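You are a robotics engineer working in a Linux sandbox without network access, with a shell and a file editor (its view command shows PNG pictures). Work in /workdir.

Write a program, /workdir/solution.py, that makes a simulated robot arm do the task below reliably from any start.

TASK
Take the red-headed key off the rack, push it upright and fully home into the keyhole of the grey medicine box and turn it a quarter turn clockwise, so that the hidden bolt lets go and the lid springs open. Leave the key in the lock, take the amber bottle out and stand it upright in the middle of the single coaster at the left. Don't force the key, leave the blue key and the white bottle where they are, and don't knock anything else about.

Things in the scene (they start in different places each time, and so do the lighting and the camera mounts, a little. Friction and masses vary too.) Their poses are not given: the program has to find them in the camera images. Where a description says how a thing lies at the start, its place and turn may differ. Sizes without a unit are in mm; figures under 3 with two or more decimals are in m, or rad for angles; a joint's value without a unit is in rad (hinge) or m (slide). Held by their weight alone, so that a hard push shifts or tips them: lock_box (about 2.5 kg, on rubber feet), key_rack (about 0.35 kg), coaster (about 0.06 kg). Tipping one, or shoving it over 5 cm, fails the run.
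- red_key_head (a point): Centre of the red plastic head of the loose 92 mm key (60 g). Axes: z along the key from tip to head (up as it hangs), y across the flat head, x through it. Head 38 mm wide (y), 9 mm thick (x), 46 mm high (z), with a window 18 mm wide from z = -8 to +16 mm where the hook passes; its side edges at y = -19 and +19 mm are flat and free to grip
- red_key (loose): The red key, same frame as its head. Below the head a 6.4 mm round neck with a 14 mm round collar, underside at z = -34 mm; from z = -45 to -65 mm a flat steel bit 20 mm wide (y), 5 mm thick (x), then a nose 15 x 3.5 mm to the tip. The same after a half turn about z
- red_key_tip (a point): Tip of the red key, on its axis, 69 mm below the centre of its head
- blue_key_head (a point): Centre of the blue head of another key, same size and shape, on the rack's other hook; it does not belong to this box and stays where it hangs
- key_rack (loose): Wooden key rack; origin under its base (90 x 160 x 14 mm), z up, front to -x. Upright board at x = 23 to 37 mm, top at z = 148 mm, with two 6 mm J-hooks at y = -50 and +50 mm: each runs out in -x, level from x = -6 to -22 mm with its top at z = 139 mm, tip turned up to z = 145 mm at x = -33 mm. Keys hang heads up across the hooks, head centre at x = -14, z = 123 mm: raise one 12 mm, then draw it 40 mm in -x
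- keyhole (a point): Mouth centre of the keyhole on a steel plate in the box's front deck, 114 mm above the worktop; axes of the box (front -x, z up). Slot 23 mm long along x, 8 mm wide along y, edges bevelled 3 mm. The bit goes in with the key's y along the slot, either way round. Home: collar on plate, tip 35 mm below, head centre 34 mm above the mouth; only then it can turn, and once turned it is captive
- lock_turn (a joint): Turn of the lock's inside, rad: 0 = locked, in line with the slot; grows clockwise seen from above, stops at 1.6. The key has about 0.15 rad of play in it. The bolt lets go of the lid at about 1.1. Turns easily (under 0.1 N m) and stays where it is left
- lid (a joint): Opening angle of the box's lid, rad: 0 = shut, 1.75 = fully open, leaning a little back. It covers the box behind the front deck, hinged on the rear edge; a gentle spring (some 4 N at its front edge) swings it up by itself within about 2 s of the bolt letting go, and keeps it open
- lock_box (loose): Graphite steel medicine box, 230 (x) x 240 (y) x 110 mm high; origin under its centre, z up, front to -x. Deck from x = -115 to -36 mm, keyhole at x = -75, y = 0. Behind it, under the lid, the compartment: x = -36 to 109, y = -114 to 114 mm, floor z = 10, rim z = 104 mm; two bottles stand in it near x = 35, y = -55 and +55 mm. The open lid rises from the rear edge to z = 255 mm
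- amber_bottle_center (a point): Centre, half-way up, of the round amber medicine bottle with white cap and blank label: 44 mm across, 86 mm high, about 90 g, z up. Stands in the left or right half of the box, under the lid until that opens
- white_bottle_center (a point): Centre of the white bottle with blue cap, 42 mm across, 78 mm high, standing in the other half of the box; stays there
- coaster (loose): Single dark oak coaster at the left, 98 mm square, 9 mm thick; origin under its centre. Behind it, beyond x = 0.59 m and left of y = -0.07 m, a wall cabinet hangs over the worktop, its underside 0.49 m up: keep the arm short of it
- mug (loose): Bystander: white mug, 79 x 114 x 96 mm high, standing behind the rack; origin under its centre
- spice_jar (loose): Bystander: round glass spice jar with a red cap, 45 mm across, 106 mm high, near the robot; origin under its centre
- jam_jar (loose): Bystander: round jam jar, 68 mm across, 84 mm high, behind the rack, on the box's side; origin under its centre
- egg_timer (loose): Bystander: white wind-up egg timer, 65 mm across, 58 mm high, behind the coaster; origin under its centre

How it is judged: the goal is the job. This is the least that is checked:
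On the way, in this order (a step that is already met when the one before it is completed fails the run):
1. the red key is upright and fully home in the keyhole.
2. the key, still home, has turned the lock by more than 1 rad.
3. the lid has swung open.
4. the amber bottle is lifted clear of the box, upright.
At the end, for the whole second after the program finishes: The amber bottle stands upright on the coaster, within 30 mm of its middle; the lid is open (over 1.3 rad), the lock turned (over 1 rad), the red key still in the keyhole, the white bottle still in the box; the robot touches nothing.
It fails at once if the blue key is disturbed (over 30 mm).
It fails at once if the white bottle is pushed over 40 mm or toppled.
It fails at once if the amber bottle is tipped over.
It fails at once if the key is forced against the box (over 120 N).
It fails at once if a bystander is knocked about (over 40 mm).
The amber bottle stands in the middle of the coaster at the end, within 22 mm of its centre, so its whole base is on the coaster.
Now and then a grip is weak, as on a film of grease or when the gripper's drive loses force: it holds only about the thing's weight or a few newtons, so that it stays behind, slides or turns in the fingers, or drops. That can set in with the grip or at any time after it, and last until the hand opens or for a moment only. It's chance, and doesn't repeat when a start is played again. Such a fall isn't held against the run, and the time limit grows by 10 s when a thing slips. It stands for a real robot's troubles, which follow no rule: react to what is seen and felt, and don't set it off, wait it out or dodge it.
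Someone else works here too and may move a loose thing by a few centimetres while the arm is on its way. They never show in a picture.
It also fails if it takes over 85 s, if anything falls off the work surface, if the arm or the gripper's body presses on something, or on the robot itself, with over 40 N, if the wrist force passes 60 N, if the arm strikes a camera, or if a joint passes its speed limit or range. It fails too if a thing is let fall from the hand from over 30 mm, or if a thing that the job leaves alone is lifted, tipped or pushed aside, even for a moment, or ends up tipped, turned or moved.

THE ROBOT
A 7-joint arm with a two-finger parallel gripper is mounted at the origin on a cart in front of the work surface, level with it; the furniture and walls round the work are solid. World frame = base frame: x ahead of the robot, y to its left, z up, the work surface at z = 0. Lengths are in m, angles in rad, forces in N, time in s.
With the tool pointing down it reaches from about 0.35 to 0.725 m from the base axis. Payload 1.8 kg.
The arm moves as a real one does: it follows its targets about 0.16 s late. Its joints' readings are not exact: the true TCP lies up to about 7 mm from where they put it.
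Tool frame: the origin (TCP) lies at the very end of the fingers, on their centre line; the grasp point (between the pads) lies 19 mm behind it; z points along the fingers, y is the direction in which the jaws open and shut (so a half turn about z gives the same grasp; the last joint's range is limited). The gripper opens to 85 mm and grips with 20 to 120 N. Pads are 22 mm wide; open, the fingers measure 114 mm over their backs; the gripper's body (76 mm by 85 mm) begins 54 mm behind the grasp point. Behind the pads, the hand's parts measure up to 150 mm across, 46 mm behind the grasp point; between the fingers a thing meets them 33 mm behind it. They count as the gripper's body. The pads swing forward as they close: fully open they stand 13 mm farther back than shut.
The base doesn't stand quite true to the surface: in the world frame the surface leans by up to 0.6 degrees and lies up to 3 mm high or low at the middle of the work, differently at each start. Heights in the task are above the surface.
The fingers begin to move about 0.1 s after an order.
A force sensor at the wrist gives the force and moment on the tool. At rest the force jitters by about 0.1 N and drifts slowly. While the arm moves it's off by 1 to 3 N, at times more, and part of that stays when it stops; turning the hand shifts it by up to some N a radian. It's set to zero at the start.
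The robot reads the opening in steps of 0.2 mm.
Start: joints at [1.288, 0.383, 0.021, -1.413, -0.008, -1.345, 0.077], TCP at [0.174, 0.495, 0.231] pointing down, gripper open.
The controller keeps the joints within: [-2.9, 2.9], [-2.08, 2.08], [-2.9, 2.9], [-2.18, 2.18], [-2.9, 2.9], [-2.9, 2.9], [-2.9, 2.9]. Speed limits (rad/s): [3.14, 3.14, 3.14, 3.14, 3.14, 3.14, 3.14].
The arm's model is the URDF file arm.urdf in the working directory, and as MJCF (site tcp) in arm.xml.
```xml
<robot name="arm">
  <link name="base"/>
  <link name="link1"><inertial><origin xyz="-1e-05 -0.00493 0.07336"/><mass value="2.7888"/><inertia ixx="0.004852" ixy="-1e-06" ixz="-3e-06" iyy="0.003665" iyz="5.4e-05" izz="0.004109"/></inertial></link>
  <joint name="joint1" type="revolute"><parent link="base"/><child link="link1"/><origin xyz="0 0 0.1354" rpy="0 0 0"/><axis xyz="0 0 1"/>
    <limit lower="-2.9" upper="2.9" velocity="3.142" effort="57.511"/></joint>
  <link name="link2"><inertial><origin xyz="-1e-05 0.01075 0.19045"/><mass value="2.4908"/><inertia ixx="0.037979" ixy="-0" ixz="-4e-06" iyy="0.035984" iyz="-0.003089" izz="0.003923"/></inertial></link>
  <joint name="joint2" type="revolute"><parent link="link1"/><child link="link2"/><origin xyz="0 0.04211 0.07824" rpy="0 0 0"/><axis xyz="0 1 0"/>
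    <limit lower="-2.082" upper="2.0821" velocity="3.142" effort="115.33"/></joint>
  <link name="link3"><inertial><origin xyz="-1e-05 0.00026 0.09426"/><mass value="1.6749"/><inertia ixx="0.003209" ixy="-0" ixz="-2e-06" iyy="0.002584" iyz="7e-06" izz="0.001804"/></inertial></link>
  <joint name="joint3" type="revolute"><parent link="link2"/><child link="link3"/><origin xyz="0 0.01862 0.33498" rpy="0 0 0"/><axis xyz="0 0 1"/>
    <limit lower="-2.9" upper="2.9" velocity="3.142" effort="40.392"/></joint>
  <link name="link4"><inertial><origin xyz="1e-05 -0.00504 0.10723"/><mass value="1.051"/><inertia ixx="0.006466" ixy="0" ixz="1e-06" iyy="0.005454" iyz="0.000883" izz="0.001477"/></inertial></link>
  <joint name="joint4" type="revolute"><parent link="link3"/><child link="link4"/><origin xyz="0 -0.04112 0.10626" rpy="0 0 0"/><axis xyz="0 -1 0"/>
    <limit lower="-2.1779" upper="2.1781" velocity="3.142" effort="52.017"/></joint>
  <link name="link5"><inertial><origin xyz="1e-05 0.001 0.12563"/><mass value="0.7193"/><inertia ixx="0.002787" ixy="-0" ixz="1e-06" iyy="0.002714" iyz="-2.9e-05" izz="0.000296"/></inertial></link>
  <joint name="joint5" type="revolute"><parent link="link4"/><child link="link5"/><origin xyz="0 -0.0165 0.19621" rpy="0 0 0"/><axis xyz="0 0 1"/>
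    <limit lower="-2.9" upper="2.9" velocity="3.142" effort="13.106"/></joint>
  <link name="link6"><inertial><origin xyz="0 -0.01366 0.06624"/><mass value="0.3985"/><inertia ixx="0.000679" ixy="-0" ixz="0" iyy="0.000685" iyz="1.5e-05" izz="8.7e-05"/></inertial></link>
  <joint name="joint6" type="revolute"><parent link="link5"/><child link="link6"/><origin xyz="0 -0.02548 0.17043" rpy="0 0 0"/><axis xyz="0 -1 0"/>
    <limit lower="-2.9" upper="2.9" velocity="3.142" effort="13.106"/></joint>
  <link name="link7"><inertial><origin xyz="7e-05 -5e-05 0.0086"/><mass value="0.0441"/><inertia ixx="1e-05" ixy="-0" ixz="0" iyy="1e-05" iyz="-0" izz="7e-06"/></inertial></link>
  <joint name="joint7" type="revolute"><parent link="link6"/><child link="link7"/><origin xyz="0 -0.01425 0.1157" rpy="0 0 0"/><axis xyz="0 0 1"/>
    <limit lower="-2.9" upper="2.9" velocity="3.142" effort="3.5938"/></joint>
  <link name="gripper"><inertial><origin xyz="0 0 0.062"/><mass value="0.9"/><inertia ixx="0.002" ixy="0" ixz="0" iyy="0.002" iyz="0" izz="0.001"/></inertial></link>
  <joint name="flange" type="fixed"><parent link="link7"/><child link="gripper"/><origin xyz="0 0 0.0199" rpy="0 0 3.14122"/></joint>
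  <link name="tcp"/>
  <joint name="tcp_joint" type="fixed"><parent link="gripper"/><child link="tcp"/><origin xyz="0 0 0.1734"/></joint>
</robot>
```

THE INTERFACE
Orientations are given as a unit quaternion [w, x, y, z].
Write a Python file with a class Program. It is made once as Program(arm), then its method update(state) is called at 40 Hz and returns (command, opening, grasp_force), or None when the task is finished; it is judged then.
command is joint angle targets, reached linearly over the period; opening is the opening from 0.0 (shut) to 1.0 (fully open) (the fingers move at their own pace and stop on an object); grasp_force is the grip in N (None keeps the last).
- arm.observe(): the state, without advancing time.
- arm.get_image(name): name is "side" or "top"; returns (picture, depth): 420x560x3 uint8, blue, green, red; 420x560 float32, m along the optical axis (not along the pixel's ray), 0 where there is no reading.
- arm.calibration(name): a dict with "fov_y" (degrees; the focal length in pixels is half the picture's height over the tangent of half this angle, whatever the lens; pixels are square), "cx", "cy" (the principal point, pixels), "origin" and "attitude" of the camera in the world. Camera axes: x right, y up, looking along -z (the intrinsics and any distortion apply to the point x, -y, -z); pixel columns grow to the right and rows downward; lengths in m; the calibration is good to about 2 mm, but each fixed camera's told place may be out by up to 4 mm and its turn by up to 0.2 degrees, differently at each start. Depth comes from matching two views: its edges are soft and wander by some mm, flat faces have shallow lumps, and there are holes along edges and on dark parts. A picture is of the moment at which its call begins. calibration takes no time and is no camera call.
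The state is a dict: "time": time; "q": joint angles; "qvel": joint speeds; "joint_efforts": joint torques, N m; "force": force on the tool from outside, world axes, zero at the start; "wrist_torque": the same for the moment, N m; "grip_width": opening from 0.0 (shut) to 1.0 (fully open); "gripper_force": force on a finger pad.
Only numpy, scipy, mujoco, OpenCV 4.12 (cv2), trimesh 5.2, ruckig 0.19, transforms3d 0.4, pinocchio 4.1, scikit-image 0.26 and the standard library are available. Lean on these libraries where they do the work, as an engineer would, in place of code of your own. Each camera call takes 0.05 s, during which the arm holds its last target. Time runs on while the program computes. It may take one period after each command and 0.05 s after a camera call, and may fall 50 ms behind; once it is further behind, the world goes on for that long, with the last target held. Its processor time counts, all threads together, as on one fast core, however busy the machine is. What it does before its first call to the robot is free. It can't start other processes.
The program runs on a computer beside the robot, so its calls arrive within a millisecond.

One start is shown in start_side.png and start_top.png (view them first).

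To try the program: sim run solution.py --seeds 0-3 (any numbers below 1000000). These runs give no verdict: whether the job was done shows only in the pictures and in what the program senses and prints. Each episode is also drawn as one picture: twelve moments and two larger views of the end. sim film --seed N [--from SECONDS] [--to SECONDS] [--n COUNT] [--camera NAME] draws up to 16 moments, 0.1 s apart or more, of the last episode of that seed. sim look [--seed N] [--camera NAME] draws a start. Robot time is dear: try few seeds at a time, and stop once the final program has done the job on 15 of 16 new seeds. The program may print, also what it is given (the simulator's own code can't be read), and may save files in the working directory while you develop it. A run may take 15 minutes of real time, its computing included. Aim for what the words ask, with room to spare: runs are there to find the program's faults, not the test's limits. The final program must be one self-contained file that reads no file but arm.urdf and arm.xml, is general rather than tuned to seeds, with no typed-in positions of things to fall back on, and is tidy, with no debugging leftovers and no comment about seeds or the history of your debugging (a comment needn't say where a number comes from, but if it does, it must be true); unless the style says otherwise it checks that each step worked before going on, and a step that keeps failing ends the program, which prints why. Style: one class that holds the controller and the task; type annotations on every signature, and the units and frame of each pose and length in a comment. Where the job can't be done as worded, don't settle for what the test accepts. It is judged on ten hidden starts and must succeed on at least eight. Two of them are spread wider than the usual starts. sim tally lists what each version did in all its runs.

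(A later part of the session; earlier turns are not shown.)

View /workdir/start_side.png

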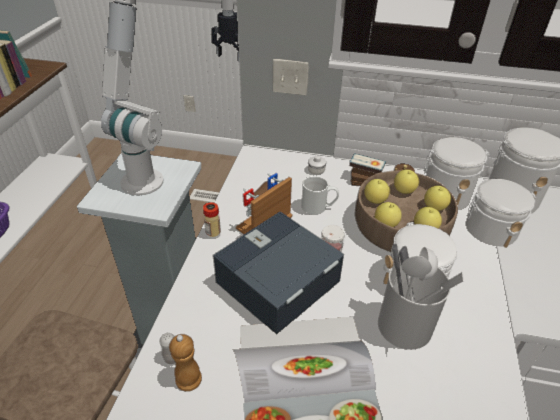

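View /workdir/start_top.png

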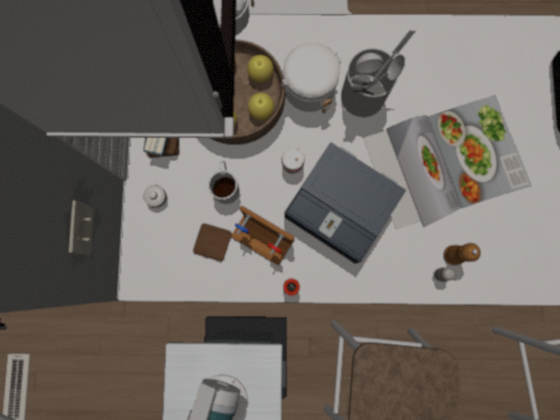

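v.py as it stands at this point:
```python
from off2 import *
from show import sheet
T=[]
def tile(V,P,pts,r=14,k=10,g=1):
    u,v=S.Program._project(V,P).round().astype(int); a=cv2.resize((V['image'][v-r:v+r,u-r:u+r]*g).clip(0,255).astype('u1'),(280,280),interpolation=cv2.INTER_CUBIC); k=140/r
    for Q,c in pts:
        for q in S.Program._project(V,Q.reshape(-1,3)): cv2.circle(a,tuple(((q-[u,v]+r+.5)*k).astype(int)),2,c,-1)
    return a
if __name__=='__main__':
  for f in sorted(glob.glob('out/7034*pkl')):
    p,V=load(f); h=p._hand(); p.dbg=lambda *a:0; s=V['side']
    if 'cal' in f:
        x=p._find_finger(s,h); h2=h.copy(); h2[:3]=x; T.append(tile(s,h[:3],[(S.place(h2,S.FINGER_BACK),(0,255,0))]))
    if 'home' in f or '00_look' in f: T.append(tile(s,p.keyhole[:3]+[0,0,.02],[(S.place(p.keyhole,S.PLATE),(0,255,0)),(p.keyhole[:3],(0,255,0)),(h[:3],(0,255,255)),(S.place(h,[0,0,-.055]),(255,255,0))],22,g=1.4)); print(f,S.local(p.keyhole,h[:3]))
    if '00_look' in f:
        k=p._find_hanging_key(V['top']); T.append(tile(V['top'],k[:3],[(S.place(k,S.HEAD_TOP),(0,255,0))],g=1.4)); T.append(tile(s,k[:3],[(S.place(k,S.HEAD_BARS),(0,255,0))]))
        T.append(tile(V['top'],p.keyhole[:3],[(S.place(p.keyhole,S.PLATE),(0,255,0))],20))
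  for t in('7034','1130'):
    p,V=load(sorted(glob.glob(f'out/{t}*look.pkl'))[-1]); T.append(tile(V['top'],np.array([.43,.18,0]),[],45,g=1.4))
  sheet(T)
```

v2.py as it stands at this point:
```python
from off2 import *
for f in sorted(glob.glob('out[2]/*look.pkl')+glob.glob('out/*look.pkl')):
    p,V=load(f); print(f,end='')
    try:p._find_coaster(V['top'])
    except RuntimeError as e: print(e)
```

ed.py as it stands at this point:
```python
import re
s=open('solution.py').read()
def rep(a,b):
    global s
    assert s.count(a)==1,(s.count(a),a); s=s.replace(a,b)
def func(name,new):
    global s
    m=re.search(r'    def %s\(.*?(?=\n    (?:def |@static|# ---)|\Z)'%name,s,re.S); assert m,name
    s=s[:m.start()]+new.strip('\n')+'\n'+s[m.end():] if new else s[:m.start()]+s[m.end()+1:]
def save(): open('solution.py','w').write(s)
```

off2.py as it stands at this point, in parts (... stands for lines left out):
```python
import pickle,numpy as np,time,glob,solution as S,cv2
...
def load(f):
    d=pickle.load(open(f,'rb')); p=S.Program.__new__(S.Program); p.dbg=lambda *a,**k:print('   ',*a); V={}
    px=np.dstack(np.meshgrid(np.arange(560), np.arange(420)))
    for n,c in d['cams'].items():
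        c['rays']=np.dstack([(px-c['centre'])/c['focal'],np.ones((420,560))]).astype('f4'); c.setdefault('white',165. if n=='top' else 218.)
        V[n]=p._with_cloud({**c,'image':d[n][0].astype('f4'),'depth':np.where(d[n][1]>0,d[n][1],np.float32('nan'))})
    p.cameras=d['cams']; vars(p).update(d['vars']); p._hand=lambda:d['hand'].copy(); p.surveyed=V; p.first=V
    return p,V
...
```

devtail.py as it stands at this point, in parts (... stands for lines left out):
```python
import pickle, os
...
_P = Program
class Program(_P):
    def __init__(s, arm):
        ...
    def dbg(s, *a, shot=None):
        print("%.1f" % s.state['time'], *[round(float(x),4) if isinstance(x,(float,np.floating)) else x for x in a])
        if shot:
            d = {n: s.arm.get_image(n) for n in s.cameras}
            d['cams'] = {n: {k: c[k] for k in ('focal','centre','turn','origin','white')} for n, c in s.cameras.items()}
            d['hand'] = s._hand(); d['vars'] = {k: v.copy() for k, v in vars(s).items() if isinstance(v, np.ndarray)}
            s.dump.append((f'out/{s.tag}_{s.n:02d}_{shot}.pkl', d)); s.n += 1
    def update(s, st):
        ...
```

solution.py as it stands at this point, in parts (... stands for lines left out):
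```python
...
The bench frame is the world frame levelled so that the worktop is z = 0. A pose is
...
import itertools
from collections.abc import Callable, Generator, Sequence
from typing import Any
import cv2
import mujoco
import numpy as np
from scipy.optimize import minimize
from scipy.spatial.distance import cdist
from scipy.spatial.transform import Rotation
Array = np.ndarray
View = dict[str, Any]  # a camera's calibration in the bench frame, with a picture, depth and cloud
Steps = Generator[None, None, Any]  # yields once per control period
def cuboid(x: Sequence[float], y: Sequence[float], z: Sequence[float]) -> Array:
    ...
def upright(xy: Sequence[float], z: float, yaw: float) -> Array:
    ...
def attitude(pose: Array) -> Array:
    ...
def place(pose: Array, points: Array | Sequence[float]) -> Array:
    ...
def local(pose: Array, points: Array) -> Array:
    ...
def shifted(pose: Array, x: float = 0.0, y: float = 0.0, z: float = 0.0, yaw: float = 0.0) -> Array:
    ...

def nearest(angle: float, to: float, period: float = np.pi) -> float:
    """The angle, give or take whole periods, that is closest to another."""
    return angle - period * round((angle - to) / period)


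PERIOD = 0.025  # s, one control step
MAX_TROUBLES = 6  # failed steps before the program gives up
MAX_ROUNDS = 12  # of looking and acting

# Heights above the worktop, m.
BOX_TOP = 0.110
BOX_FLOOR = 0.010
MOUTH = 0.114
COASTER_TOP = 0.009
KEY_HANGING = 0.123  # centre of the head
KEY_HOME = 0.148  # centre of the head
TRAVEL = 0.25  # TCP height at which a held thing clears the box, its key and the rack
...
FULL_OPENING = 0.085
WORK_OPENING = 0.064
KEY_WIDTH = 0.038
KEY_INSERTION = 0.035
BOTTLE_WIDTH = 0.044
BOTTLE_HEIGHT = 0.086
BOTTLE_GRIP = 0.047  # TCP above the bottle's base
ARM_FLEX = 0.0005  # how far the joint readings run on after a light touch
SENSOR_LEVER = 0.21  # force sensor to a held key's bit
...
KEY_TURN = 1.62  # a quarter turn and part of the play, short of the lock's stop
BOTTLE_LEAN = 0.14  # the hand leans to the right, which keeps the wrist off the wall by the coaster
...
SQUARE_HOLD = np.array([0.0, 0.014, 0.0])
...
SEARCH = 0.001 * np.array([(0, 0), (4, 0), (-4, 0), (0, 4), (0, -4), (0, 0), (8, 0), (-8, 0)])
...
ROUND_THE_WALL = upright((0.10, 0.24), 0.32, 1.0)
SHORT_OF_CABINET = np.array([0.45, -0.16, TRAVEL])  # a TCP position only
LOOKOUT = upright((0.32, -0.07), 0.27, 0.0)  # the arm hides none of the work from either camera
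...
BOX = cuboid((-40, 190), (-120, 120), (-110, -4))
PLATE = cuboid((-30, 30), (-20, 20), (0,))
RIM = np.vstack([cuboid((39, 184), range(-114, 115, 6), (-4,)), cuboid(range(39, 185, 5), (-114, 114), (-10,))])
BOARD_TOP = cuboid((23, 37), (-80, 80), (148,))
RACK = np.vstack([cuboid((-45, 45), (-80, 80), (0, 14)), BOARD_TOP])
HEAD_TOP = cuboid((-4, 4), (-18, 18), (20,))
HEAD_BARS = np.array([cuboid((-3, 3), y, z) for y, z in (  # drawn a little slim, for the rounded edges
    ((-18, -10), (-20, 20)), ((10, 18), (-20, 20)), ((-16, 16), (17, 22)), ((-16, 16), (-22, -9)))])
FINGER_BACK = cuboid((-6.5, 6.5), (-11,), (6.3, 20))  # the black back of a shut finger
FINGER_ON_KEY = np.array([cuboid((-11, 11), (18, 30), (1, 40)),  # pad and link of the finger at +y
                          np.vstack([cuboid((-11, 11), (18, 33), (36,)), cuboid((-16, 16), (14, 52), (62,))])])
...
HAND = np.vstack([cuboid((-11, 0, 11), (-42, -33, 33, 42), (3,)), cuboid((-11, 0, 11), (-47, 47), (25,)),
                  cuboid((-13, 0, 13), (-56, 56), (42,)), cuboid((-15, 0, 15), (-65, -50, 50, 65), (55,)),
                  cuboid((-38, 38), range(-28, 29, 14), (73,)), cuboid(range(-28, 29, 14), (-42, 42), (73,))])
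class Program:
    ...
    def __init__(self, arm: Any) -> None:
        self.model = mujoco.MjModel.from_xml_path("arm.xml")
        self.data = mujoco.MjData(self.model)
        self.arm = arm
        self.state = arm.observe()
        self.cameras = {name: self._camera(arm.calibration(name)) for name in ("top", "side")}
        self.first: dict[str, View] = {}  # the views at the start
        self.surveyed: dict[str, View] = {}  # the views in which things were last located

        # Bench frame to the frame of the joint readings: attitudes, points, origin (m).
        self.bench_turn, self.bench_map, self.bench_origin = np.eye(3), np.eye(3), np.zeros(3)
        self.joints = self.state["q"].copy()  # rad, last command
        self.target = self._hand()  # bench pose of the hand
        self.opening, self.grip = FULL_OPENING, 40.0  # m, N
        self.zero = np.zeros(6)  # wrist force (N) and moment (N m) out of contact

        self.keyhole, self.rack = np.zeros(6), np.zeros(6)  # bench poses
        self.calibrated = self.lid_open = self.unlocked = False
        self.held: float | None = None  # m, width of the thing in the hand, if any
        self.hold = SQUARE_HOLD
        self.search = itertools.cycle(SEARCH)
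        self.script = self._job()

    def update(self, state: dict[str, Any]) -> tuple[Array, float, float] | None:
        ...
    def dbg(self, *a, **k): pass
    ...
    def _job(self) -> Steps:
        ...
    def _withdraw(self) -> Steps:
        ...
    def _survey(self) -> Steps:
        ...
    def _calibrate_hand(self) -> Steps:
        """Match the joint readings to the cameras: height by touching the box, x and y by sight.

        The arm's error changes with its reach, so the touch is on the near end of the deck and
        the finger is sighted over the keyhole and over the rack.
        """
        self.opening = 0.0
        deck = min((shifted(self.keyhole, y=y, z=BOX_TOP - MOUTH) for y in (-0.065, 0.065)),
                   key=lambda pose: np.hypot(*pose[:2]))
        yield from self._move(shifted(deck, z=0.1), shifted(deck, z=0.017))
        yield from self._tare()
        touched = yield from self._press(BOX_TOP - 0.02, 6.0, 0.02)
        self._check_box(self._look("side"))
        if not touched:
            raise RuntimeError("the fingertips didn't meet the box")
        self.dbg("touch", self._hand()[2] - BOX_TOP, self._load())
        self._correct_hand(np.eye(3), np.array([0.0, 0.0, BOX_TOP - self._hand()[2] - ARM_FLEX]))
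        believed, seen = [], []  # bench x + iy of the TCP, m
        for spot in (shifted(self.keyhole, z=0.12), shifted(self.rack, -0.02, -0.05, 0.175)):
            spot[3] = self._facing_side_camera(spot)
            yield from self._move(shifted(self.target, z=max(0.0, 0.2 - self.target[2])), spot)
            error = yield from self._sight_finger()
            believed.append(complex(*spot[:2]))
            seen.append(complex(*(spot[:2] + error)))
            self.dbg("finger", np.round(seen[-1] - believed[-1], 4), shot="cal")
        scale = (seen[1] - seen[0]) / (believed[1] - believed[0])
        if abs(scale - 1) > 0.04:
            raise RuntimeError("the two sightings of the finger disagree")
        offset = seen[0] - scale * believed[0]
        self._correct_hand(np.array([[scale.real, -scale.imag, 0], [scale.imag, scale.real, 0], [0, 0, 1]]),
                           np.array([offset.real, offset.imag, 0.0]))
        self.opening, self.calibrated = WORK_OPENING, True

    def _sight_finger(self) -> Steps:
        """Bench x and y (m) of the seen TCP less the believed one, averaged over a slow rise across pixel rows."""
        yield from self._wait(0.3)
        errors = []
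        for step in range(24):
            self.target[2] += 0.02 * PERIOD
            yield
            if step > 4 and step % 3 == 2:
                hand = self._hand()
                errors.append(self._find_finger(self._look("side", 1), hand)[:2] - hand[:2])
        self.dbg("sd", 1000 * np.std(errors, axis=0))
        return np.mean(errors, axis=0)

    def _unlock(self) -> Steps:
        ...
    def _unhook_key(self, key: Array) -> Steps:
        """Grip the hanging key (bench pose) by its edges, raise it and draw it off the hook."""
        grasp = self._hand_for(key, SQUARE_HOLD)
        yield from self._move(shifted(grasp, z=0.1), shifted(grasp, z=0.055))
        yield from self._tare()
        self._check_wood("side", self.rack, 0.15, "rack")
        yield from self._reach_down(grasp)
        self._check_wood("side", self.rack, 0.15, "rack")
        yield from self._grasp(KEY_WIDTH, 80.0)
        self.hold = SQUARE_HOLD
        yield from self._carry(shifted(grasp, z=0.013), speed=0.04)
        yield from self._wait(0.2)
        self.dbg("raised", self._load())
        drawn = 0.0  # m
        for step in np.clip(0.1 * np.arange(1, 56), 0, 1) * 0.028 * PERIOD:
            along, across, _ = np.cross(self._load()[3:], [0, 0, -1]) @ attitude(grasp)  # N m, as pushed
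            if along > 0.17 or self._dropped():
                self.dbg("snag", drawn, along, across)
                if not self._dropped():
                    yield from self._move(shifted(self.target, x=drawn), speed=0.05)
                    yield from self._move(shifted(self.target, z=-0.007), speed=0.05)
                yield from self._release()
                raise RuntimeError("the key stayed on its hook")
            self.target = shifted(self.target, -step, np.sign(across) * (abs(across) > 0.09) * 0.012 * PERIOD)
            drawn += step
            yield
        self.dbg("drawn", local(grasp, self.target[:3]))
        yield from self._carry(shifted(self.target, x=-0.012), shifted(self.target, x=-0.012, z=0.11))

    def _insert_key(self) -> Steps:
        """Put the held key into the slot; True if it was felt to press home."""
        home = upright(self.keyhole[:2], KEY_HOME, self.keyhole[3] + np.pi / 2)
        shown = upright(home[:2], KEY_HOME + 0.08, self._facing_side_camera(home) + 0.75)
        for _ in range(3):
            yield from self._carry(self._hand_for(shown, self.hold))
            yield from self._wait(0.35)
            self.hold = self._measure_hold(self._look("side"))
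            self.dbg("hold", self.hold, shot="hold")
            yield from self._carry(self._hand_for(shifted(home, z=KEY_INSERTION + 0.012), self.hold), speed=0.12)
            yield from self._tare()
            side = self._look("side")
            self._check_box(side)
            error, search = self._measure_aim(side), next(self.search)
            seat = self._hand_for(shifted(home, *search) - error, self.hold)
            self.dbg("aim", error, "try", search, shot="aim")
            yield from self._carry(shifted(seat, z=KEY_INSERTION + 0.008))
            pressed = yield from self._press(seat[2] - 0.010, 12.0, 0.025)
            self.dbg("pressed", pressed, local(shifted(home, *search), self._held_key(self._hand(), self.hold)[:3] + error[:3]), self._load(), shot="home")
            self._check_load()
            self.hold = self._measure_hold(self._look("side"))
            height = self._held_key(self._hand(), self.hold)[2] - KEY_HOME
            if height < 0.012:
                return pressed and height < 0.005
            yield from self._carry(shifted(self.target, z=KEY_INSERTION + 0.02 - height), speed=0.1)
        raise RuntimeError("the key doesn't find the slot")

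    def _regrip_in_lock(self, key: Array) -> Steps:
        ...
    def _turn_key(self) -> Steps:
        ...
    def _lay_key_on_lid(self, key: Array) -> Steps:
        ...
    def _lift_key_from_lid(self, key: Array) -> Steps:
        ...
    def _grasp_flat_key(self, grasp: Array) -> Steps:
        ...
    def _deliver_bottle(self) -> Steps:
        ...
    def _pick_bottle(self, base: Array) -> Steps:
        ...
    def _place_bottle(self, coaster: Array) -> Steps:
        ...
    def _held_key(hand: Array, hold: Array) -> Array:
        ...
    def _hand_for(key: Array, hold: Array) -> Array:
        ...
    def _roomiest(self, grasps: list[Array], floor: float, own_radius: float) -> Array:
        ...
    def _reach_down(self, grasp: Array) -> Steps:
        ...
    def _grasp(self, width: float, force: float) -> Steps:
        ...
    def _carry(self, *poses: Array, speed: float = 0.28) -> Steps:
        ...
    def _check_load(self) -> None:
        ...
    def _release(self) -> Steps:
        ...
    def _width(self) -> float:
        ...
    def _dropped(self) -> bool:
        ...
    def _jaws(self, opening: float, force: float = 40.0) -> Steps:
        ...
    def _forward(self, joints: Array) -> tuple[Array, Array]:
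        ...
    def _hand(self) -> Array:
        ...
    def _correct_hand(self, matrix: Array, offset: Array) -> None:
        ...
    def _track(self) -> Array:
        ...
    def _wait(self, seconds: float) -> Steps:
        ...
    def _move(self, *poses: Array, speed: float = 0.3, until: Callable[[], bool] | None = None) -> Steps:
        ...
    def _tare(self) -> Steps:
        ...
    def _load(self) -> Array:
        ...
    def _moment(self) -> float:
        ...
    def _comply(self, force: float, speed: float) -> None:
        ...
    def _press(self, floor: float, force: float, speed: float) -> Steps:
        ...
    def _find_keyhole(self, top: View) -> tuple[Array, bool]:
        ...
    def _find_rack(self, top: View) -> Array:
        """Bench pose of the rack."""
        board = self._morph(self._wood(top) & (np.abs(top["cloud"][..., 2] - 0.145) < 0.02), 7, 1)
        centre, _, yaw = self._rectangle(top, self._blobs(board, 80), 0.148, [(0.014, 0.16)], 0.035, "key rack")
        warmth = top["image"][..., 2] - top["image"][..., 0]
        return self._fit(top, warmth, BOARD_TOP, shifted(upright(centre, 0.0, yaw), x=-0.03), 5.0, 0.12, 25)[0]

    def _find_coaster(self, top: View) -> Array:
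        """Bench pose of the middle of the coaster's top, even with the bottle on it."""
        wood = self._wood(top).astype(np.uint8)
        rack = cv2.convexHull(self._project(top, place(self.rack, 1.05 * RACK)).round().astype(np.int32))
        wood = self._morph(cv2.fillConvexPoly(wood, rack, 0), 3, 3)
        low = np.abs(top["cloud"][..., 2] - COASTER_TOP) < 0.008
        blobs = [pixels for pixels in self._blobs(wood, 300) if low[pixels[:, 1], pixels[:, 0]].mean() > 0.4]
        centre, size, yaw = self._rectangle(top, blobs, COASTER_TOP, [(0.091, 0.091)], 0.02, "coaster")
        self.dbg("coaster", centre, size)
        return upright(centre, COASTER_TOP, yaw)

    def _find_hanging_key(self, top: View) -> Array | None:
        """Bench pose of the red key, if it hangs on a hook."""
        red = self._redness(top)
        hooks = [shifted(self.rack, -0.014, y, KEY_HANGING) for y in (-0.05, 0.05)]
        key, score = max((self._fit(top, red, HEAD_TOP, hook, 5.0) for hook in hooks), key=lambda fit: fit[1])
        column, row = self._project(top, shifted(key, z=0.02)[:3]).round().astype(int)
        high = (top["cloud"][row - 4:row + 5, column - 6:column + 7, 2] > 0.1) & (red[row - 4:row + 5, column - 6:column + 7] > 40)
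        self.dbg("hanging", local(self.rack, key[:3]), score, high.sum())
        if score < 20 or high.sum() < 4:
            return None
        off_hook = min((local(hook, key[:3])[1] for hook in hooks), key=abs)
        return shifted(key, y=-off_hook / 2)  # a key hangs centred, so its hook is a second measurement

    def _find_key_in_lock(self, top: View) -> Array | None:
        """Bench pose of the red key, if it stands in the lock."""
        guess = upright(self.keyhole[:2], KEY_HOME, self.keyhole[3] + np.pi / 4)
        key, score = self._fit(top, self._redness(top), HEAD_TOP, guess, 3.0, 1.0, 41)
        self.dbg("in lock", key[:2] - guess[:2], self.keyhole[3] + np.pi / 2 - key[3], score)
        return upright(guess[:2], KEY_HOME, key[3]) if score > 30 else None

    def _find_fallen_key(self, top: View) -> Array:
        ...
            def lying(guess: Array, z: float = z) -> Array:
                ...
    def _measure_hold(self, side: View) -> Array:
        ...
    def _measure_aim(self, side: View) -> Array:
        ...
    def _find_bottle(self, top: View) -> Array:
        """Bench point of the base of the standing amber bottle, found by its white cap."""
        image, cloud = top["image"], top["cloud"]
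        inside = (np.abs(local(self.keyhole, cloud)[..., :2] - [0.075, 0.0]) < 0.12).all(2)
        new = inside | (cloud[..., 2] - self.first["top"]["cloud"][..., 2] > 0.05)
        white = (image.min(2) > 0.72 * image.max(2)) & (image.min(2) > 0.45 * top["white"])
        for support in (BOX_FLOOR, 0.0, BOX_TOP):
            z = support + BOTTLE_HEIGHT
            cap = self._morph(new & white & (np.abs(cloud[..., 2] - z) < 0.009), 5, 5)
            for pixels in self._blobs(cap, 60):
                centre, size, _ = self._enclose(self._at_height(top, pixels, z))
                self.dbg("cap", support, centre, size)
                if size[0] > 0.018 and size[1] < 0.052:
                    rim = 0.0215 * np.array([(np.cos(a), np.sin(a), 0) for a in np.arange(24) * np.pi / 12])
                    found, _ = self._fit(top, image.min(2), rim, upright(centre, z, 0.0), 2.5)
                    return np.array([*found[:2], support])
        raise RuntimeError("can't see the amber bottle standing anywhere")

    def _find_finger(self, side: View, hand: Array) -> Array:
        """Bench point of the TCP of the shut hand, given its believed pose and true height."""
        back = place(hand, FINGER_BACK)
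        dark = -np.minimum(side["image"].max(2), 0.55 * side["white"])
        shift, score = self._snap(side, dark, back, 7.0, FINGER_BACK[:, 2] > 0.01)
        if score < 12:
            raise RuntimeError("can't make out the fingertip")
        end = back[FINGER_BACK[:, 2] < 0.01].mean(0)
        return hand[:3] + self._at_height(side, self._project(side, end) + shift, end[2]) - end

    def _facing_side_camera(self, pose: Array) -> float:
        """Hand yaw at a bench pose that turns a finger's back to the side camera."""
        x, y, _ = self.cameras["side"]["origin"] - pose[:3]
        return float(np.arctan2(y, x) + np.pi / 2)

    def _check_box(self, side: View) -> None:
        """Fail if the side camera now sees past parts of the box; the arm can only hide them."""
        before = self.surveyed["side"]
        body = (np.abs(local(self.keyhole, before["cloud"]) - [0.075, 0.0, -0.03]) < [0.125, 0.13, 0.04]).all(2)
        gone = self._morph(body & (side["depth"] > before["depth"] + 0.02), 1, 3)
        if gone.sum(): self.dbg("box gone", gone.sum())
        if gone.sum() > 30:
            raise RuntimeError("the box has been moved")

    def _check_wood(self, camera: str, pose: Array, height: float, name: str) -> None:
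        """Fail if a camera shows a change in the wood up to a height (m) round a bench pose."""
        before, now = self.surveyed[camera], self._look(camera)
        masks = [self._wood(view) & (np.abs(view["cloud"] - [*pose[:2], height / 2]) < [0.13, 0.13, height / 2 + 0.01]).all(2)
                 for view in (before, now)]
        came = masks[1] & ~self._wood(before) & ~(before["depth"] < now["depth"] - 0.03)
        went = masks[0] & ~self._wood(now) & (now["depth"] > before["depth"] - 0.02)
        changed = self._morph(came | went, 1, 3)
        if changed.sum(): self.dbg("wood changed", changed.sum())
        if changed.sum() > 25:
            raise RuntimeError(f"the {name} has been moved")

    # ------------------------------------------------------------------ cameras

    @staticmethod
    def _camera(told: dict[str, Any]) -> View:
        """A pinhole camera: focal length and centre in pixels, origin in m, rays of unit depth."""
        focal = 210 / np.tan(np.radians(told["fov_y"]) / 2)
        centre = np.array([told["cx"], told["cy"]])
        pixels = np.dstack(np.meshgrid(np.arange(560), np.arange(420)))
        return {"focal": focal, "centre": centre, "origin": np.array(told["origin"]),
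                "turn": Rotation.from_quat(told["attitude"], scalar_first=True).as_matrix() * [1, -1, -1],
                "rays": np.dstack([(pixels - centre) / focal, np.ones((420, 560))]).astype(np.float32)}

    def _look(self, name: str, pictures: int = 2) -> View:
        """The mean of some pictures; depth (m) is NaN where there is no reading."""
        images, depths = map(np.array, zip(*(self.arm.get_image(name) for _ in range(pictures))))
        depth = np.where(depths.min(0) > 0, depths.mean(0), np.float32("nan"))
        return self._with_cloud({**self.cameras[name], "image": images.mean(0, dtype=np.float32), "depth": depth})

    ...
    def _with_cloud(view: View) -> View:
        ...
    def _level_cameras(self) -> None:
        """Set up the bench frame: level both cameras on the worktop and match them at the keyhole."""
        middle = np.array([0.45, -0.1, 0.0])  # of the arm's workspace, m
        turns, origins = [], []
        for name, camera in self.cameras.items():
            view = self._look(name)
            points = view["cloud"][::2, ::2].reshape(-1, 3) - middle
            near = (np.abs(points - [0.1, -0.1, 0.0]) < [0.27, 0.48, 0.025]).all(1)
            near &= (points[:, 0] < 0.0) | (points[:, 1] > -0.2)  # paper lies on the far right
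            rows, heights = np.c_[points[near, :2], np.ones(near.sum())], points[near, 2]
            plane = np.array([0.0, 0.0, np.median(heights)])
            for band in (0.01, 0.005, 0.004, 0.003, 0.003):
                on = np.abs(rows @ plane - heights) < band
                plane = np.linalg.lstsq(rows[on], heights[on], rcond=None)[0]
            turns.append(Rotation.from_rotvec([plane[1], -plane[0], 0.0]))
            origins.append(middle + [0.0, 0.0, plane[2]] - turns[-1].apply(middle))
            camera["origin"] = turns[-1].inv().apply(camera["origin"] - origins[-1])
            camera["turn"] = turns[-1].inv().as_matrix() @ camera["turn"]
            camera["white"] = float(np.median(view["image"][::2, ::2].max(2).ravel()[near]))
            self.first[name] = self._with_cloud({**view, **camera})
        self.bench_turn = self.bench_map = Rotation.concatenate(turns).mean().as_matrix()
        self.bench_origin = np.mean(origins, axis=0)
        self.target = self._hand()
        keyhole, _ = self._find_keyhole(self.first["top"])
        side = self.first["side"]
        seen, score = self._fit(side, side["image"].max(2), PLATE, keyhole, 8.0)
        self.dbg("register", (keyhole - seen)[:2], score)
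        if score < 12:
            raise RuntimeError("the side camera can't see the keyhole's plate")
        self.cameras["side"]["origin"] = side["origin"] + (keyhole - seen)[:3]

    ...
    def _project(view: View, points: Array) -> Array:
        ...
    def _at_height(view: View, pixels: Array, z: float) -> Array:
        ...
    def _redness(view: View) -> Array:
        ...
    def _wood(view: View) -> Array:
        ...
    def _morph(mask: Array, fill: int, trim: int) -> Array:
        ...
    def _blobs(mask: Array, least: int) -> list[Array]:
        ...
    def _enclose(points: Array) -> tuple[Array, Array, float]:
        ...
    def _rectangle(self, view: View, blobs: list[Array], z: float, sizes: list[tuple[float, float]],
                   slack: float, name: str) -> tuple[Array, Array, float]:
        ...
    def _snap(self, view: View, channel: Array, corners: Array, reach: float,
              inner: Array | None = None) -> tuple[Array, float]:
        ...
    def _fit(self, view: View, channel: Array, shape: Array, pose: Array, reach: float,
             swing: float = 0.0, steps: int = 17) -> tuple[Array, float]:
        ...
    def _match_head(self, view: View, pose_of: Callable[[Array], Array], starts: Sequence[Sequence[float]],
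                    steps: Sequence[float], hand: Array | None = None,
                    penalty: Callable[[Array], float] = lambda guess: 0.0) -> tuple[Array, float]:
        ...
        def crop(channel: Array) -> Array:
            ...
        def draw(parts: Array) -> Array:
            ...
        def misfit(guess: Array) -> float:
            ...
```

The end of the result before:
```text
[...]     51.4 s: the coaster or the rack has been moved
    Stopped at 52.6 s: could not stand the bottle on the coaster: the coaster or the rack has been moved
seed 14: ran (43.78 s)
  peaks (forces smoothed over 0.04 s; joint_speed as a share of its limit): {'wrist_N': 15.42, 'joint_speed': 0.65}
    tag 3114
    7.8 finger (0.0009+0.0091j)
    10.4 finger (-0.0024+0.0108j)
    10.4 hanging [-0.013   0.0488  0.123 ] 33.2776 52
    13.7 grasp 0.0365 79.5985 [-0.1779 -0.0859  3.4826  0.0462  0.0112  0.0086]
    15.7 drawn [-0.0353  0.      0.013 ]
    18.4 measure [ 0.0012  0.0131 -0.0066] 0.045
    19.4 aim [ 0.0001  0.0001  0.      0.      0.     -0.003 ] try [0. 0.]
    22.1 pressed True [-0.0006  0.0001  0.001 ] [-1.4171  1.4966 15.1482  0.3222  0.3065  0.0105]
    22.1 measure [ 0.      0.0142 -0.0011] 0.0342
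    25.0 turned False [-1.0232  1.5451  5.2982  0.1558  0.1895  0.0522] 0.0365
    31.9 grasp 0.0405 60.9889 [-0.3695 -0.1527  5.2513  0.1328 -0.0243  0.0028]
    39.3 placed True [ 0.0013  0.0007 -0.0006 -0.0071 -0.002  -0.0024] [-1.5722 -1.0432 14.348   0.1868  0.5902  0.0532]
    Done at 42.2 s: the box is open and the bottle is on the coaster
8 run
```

```bash
cd /workdir; cat > v2.py <<'E'
from v import *
T=[]
for t,cam in(('4297','side'),('5405','side'),('8731','top'),('6376','top'),('2988','side')):
    F=sorted(glob.glob(f'out/{t}*pkl')); i=[j for j,f in enumerate(F) if 'trouble' in f][1]; b=[f for f in F[:i] if 'look' in f][-1]
    p,V=load(F[i]); _,B=load(b); now,before=V[cam],B[cam]; p.dbg=lambda *a:0
    pose=p.rack if cam=='side' else p._find_coaster(before); h=.15
    masks=[p._wood(v)&(np.abs(v['cloud']-[*pose[:2],h/2])<[.13,.13,h/2+.01]).all(2) for v in(before,now)]
    came=masks[1]&~p._wood(before)&~(before['depth']<now['depth']-.03); went=masks[0]&~p._wood(now)&(now['depth']>before['depth']-.02)
    ch=p._morph(came|went,1,3)>0; P=pose[:3]+[0,0,.08]
    M=dict(now); M['image']=now['image'].copy(); M['image'][ch&came]=(0,255,0); M['image'][ch&went]=(255,0,255)
    T+=[tile(v,P,[],50 if t!='2988' else 30,g=1.3) for v in(before,now,M)]
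sheet([cv2.resize(t,None,fx=1.15,fy=1.15) for t in T],6)
E
python3 v2.py
```

View /workdir/pics/a.png

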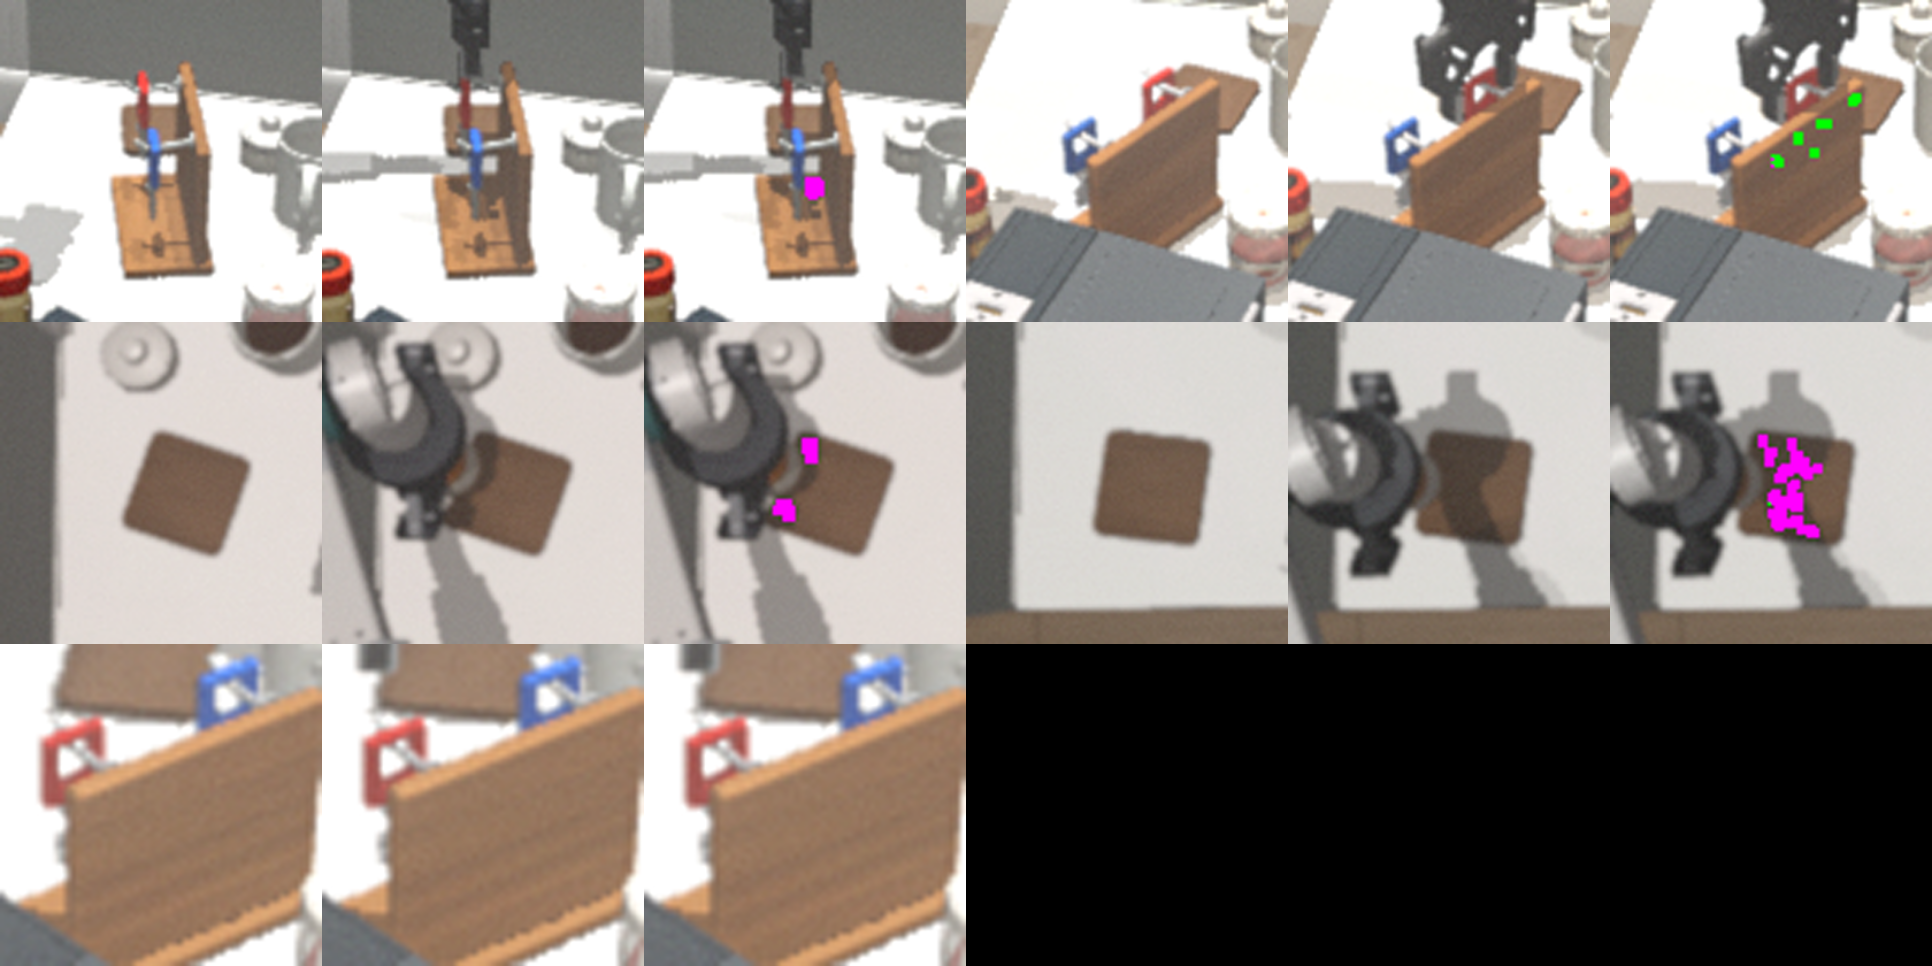

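```bash
cd /workdir; cat > v2.py <<'E'
from v import *
T=[]
for t in sorted({f[4:8] for f in glob.glob('out/*pkl')}):
    F=sorted(glob.glob(f'out/{t}*pkl')); p,V=load(F[0]); p.dbg=lambda *a:0; c=p._find_coaster(V['top']); print(t,p.rack[3].round(2),p.keyhole[3].round(2))
    for n in V:
        v=V[n]; cl=v['cloud']; m=(np.abs(cl-[.4,-.2,0])<[.12,.45,.004]).all(2); w=np.median(v['image'][m],0); im=v['image']/w*200; b,g,r=cv2.split(im)
        wood=np.minimum(r-g,2*(g-b))/(r+10); w2=(r-b)/(r+b+20); q=lambda m:np.percentile(w2[m],[5,50,95]).round(2) if m.any() else 0
        L=S.local(p.rack,cl)
        print('  ',n,w.round(),'coaster',q((np.abs(S.local(c,cl))<[.035,.035,.01]).all(2)),'board',q((np.abs(L-[.03,0,.08])<[.012,.07,.05]).all(2)),'base',q((np.abs(L-[-.02,0,.014])<[.02,.06,.005]).all(2)),'table',q(m),'dark',np.percentile(im.max(2),.5).round())
    for f in [f for f in F if 'cal' in f or 'trouble' in f][:2]:
        p,V=load(f); T.append(tile(V['side'],p._hand()[:3],[],14))
sheet(T,6)
E
python3 v2.py
```

View /workdir/pics/a.png

```text
2988 -0.81 -0.58
   top [161. 164. 168.] coaster [0.25 0.28 0.31] board [0.01 0.37 0.47] base [0.37 0.4  0.42] table [-0.   -0.    0.01] dark 11.0
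   side [201. 204. 206.] coaster [0.14 0.15 0.16] board [0.18 0.2  0.22] base [0.22 0.27 0.28] table [-0.    0.    0.01] dark 23.0
3114 0.54 -0.21
   top [165. 168. 174.] coaster [0.25 0.28 0.3 ] board [0.06 0.37 0.45] base [0.34 0.39 0.44] table [-0.    0.    0.01] dark 13.0
   side [206. 211. 215.] coaster [0.24 0.25 0.26] board [0.27 0.35 0.39] base [0.32 0.35 0.37] table [-0.    0.    0.01] dark 20.0
4297 0.29 -0.5
   top [146. 147. 151.] coaster [0.26 0.29 0.33] board [0.02 0.37 0.6 ] base [0.39 0.42 0.45] table [-0.  0.  0.] dark 7.0
   side [213. 215. 216.] coaster [0.13 0.19 0.2 ] board [0.03 0.11 0.15] base [0.23 0.29 0.31] table [-0. -0.  0.] dark 14.0
5405 -0.6 -0.24
   top [170. 166. 166.] coaster [0.31 0.33 0.35] board [0.04 0.42 0.51] base [0.42 0.44 0.46] table [-0.01 -0.    0.02] dark 8.0
   side [215. 214. 212.] coaster [0.19 0.2  0.21] board [0.14 0.17 0.19] base [0.09 0.15 0.26] table [-0.    0.    0.05] dark 22.0
5852 0.11 -0.25
   top [163. 165. 169.] coaster [0.27 0.29 0.31] board [0.03 0.38 0.52] base [0.39 0.42 0.46] table [-0.01 -0.    0.01] dark 11.0
   side [212. 213. 216.] coaster [0.17 0.19 0.2 ] board [0.12 0.19 0.27] base [0.22 0.24 0.31] table [-0.   -0.    0.01] dark 25.0
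6376 -0.42 -0.48
   top [158. 161. 163.] coaster [0.17 0.19 0.21] board [0.01 0.16 0.25] base [0.28 0.31 0.33] table [-0.  0.  0.] dark 28.0
   side [212. 215. 216.] coaster [0.23 0.24 0.26] board [0.32 0.35 0.38] base [0.31 0.35 0.36] table [-0. -0.  0.] dark 17.0
8731 0.38 -0.53
   top [159. 163. 169.] coaster [0.15 0.17 0.19] board [0.05 0.2  0.25] base [0.28 0.3  0.32] table [-0.01 -0.    0.  ] dark 13.0
   side [203. 210. 215.] coaster [0.12 0.12 0.14] board [0.13 0.18 0.21] base [0.18 0.23 0.25] table [-0.    0.    0.01] dark 34.0
9825 -0.23 -0.52
   top [160. 162. 166.] coaster [0.25 0.28 0.31] board [0.01 0.36 0.49] base [0.37 0.4  0.42] table [-0.  0.  0.] dark 8.0
   side [213. 215. 217.] coaster [0.24 0.26 0.27] board [0.3  0.34 0.39] base [0.29 0.35 0.37] table [-0.  0.  0.] dark 13.0
```

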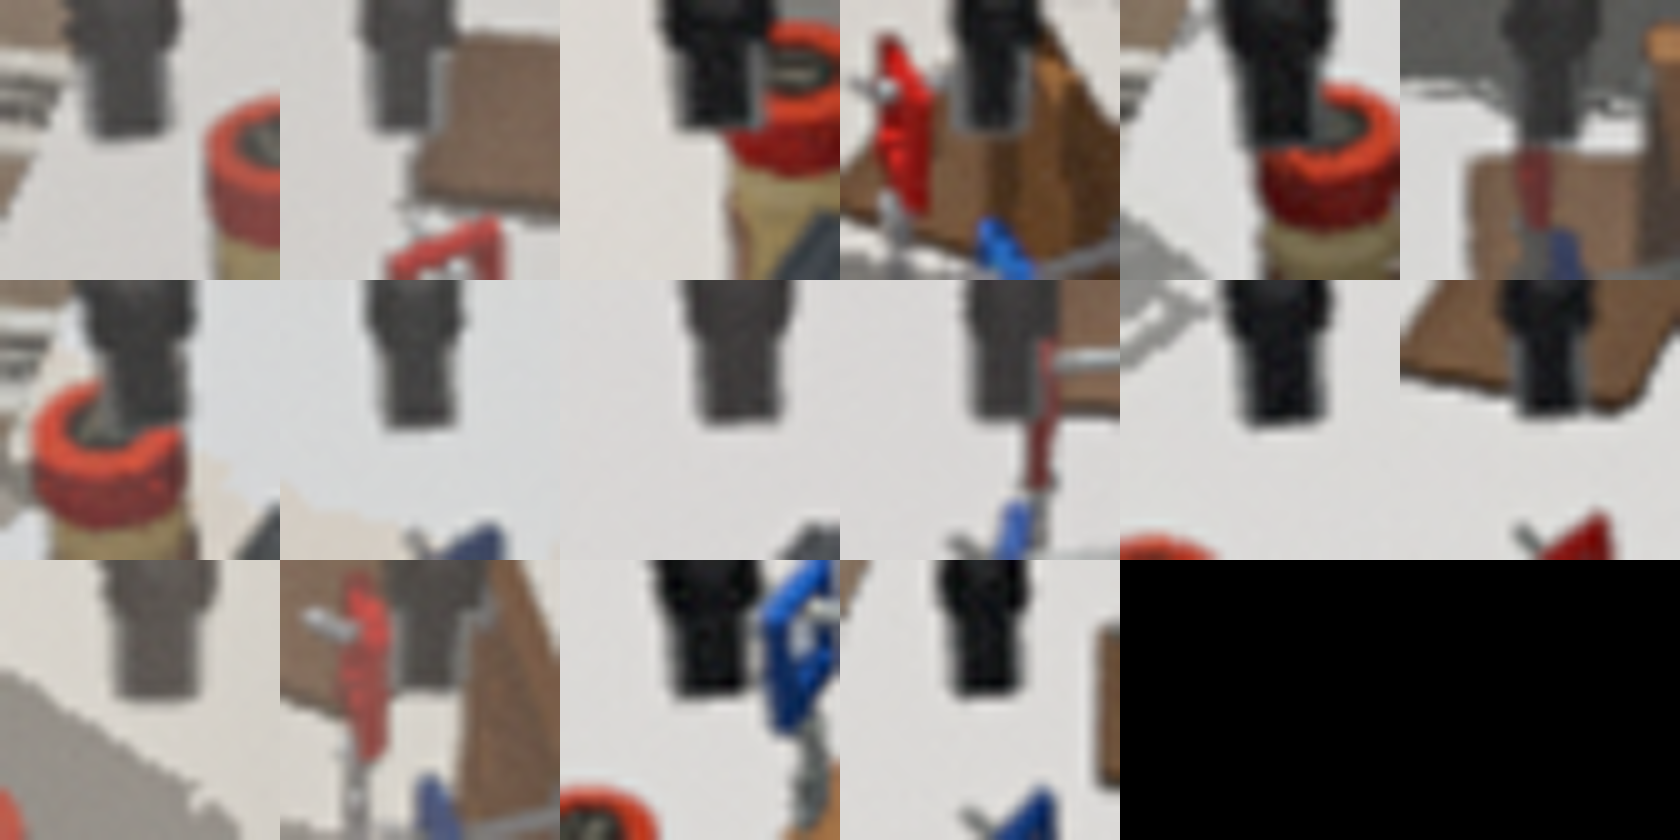

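```bash
cd /workdir; python3 - <<'E'
from ed import *
import ed
rep('MAX_TROUBLES =','WHITE = 200.0  # grey level to which the worktop is balanced\nMAX_TROUBLES =')
rep('"origin": np.array(told["origin"]),','"origin": np.array(told["origin"]), "gain": np.float32(1),')
rep('''        return self._with_cloud({**self.cameras[name], "image": images.mean(0, dtype=np.float32), "depth": depth})''','''        image = images.mean(0, dtype=np.float32) * self.cameras[name]["gain"]
        return self._with_cloud({**self.cameras[name], "image": image, "depth": depth})''')
rep('''            camera["white"] = float(np.median(view["image"][::2, ::2].max(2).ravel()[near]))
            self.first[name] = self._with_cloud({**view, **camera})''','''            camera["gain"] = WHITE / np.median(view["image"][::2, ::2].reshape(-1, 3)[near], axis=0)
            self.first[name] = self._with_cloud({**view, **camera, "image": view["image"] * camera["gain"]})''')
rep('0.45 * top["white"]','0.45 * WHITE')
func('_wood','''
    def _brownness(view: View) -> Array:
        """Over 0.1 on wood, even in shadow or glare; about zero on anything grey, red or blue."""
        blue, green, red = cv2.split(view["image"])
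        return np.minimum(red - blue, 4 * (green - blue)) / (red + blue + 20)
''')
rep('self._morph(self._wood(top) & (np','self._morph((self._brownness(top) > 0.08) & (np')
rep('wood = self._wood(top).astype','wood = (self._brownness(top) > 0.08).astype')
rep('[(0.091, 0.091)]','[(0.095, 0.095)]')
func('_check_box','''
    def _check_box(self, side: View) -> None:
        """Fail if the side camera now sees past parts of the box; the arm can only hide them."""
        before = self.surveyed["side"]
        body = (np.abs(local(self.keyhole, before["cloud"]) - [0.075, 0.0, -0.03]) < [0.125, 0.13, 0.04]).all(2)
        self._judge_change(body & (side["depth"] > before["depth"] + 0.02), self.keyhole, "box")
''')
func('_check_wood','''
    def _check_wood(self, camera: str, pose: Array, height: float, name: str) -> None:
        """Fail if, up to a height (m) round a bench pose, wood has come or gone other than behind the arm."""
        views = self.surveyed[camera], self._look(camera)
        changed = np.zeros(views[0]["depth"].shape, bool)
        for one, other in (views, views[::-1]):
            near = (np.abs(one["cloud"] - [*pose[:2], height / 2]) < [0.13, 0.13, height / 2 + 0.01]).all(2)
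            changed |= (near & (self._brownness(one) > 0.1) & (self._brownness(other) < 0.03)
                        & (other["depth"] > one["depth"] - 0.02))
        self._judge_change(changed, pose, name)

    def _judge_change(self, changed: Array, pose: Array, name: str) -> None:
        """Fail if many pixels changed, unless the thing was found at this same bench pose after a like alarm."""
        doubted = name in self.alarms and np.linalg.norm(self.alarms[name] - pose[:2]) < 0.003
        if self._morph(changed, 1, 3).sum(): self.dbg("changed", name, self._morph(changed, 1, 3).sum())
        if self._morph(changed, 1, 3).sum() > 25 and not doubted:
            self.alarms[name] = pose[:2]
            raise RuntimeError(f"the {name} seems to have been moved")
''')
rep('''        self.search =''','''        self.alarms: dict[str, Array] = {}  # bench x, y (m) from which a thing last seemed to have moved
        self.search =''')
rep('''        dark = -np.minimum(side["image"].max(2), 0.55 * side["white"])
''','''        value = side["image"].max(2)
        black = cv2.getRectSubPix(value, (15, 15), tuple(self._project(side, back).mean(0))).min()  # lifted by glare
        dark = (WHITE - black - np.minimum(value - black, (WHITE - black) / 2)) / (WHITE - black)
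''')
rep('''        dark = (WHITE - black - np.minimum(value - black, (WHITE - black) / 2)) / (WHITE - black)
''','''        dark = -np.minimum((value - black) / (WHITE - black), 0.5)
''')
rep('''        if score < 12:
            raise RuntimeError("can't make out the fingertip")''','''        self.fs = score
        if score < 0.08:
            raise RuntimeError("can't make out the fingertip")''')
rep('''1000 * np.std(errors, axis=0))''','''1000 * np.std(errors, axis=0), self.fs)''')
rep('''        for spot in (shifted(self.keyhole, z=0.12), shifted(self.rack, -0.02, -0.05, 0.175)):
            spot[3] = self._facing_side_camera(spot)
''','''        for near in (shifted(self.keyhole, z=0.09), shifted(self.rack, x=-0.014, z=0.18)):
            spot = self._clear_backdrop(near)
''')
rep('''    def _facing_side_camera(''','''    def _clear_backdrop(self, pose: Array) -> Array:
        """A hand pose near a bench pose at which the side camera sees a finger's back against bare worktop."""
        side = self.surveyed["side"]
        darkest = cv2.erode(side["image"].min(2), np.ones((19, 17)))
        offsets = cuboid(range(-60, 61, 10), range(-80, 81, 20), (0, 20))
        columns, rows = self._project(side, pose[:3] + offsets + [0.0, 0.0, 0.01]).round().astype(int).T
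        best = np.argmax(np.minimum(darkest[rows, columns] / WHITE, 0.85) - 2 * np.linalg.norm(offsets, axis=1))
        spot = pose[:3] + offsets[best]
        self.dbg("backdrop", offsets[best], darkest[rows[best], columns[best]])
        return upright(spot[:2], spot[2], self._facing_side_camera(spot))

    def _facing_side_camera(''')
rep('''        x, y, _ = self.cameras["side"]["origin"] - pose[:3]''','''        x, y = self.cameras["side"]["origin"][:2] - pose[:2]''')
rep('if score > 30 else None','if score > 15 else None')
rep('if score < 20 or high','if score < 15 or high')
rep('column + 7] > 40)','column + 7] > 30)')
save()
E
sed -i "s/'origin','white')/'origin','gain')/" devtail.py
python3 - <<'E'
s=open('/workdir/off2.py').read()
s=s.replace("c.setdefault('white',165. if n=='top' else 218.)","""
        if 'gain' not in c:
            v=p._with_cloud({**c,'depth':np.where(d[n][1]>0,d[n][1],np.float32('nan'))}); m=(np.abs(v['cloud']-[.4,-.2,0])<[.12,.45,.004]).all(2); c['gain']=(200/np.median(d[n][0][m],0)).astype('f4')""").replace("d[n][0].astype('f4')","d[n][0].astype('f4')*c['gain']").replace("p.first=V\n","p.first=V; p.alarms={}\n",1)
open('/workdir/off2.py','w').write(s)
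E
cat > v2.py <<'E'
from off2 import *
for t in sorted({f[4:8] for f in glob.glob('out/*pkl')}):
    F=sorted(glob.glob(f'out/{t}*pkl')); print(t)
    for i,f in enumerate(F):
        p,V=load(f)
        if 'look' in f: B=V
        if i==0:
            p._find_coaster(V['top']); print('   ',p._find_rack(V['top'])-p.rack); p._find_hanging_key(V['top']); [p._clear_backdrop(x) for x in(S.shifted(p.keyhole,z=.09),S.shifted(p.rack,x=-.014,z=.18))]
        if 'trouble' in f or 'above' in f:
            p.surveyed=B; p._look=lambda n:V[n]; d=p.dbg; p.dbg=lambda *a:0; c=p._find_coaster(B['top']); p.dbg=d
            try: p._check_wood('side',p.rack,.15,'rack') if i<12 and p._hand()[1]<.12 else p._check_wood('top',c,.15,'c')
            except RuntimeError: print('    ALARM',f)
E
python3 v2.py
```

```text
2988
    coaster [0.4419 0.1296] [0.0884 0.0885]
    [-0.      0.0001  0.      0.0038  0.      0.    ]
    hanging [-0.0127 -0.0501  0.123 ] 71.0887680053711 40
    backdrop [ 0.   -0.02  0.  ] 157.21393
    backdrop [-0.06 -0.08  0.02] 175.12437
3114
    coaster [0.4482 0.1798] [0.0876 0.0885]
    [ 0.0003 -0.0003  0.      0.0006  0.      0.    ]
    hanging [-0.013   0.0488  0.123 ] 37.01747131347656 63
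    backdrop [-0.02  0.    0.  ] 199.02913
    backdrop [-0.06 -0.04  0.  ] 198.05824
4297
    coaster [0.4386 0.2137] [0.0882 0.0894]
    [-0.0004  0.0004  0.      0.0009  0.      0.    ]
    hanging [-0.0129  0.0476  0.123 ] 70.93476867675781 55
    backdrop [0.06 0.02 0.02] 137.0892
    backdrop [-0.06 -0.08  0.  ] 113.61502
5405
    coaster [0.513  0.1206] [0.0885 0.0897]
    [ 0.0002  0.0005  0.     -0.0017  0.      0.    ]
    hanging [-0.0132  0.0502  0.123 ] 74.73033905029297 56
    backdrop [0.02 0.06 0.02] 180.46512
    backdrop [-0.01  0.    0.  ] 186.97675
5852
    coaster [0.467  0.2031] [0.0854 0.0881]
    [-0.0001  0.0029  0.      0.001   0.      0.    ]
    hanging [-0.0129  0.0504  0.123 ] 67.02980041503906 60
    backdrop [-0.02  0.    0.  ] 174.5283
    backdrop [-0.04  0.    0.  ] 170.75471
    changed c 294
    ALARM out/5852_09_above.pkl
    changed c 305
    ALARM out/5852_10_trouble.pkl
6376
    coaster [0.3865 0.2064] [0.0868 0.0883]
    [-0.0002 -0.0004  0.     -0.0031  0.      0.    ]
    hanging [-0.0132 -0.0494  0.123 ] 63.77550506591797 52
    backdrop [0.01 0.02 0.  ] 132.07547
    backdrop [0.03 0.02 0.02] 82.07547
    changed c 625
    ALARM out/6376_09_trouble.pkl
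8731
    coaster [0.4644 0.1859] [0.0858 0.0879]
    [ 0.0002 -0.      0.      0.0001  0.      0.    ]
    hanging [-0.0129  0.0493  0.123 ] 46.801361083984375 52
    backdrop [0.04 0.04 0.  ] 182.85715
    backdrop [0.   0.04 0.02] 114.28571
9825
    coaster [0.4109 0.13  ] [0.087  0.0883]
    [ 0.0002  0.0012  0.     -0.0097  0.      0.    ]
    hanging [-0.0121  0.0508  0.123 ] 73.59722900390625 38
    backdrop [-0.02  0.02  0.02] 136.15024
    backdrop [-0.02 -0.02  0.  ] 200.0
```

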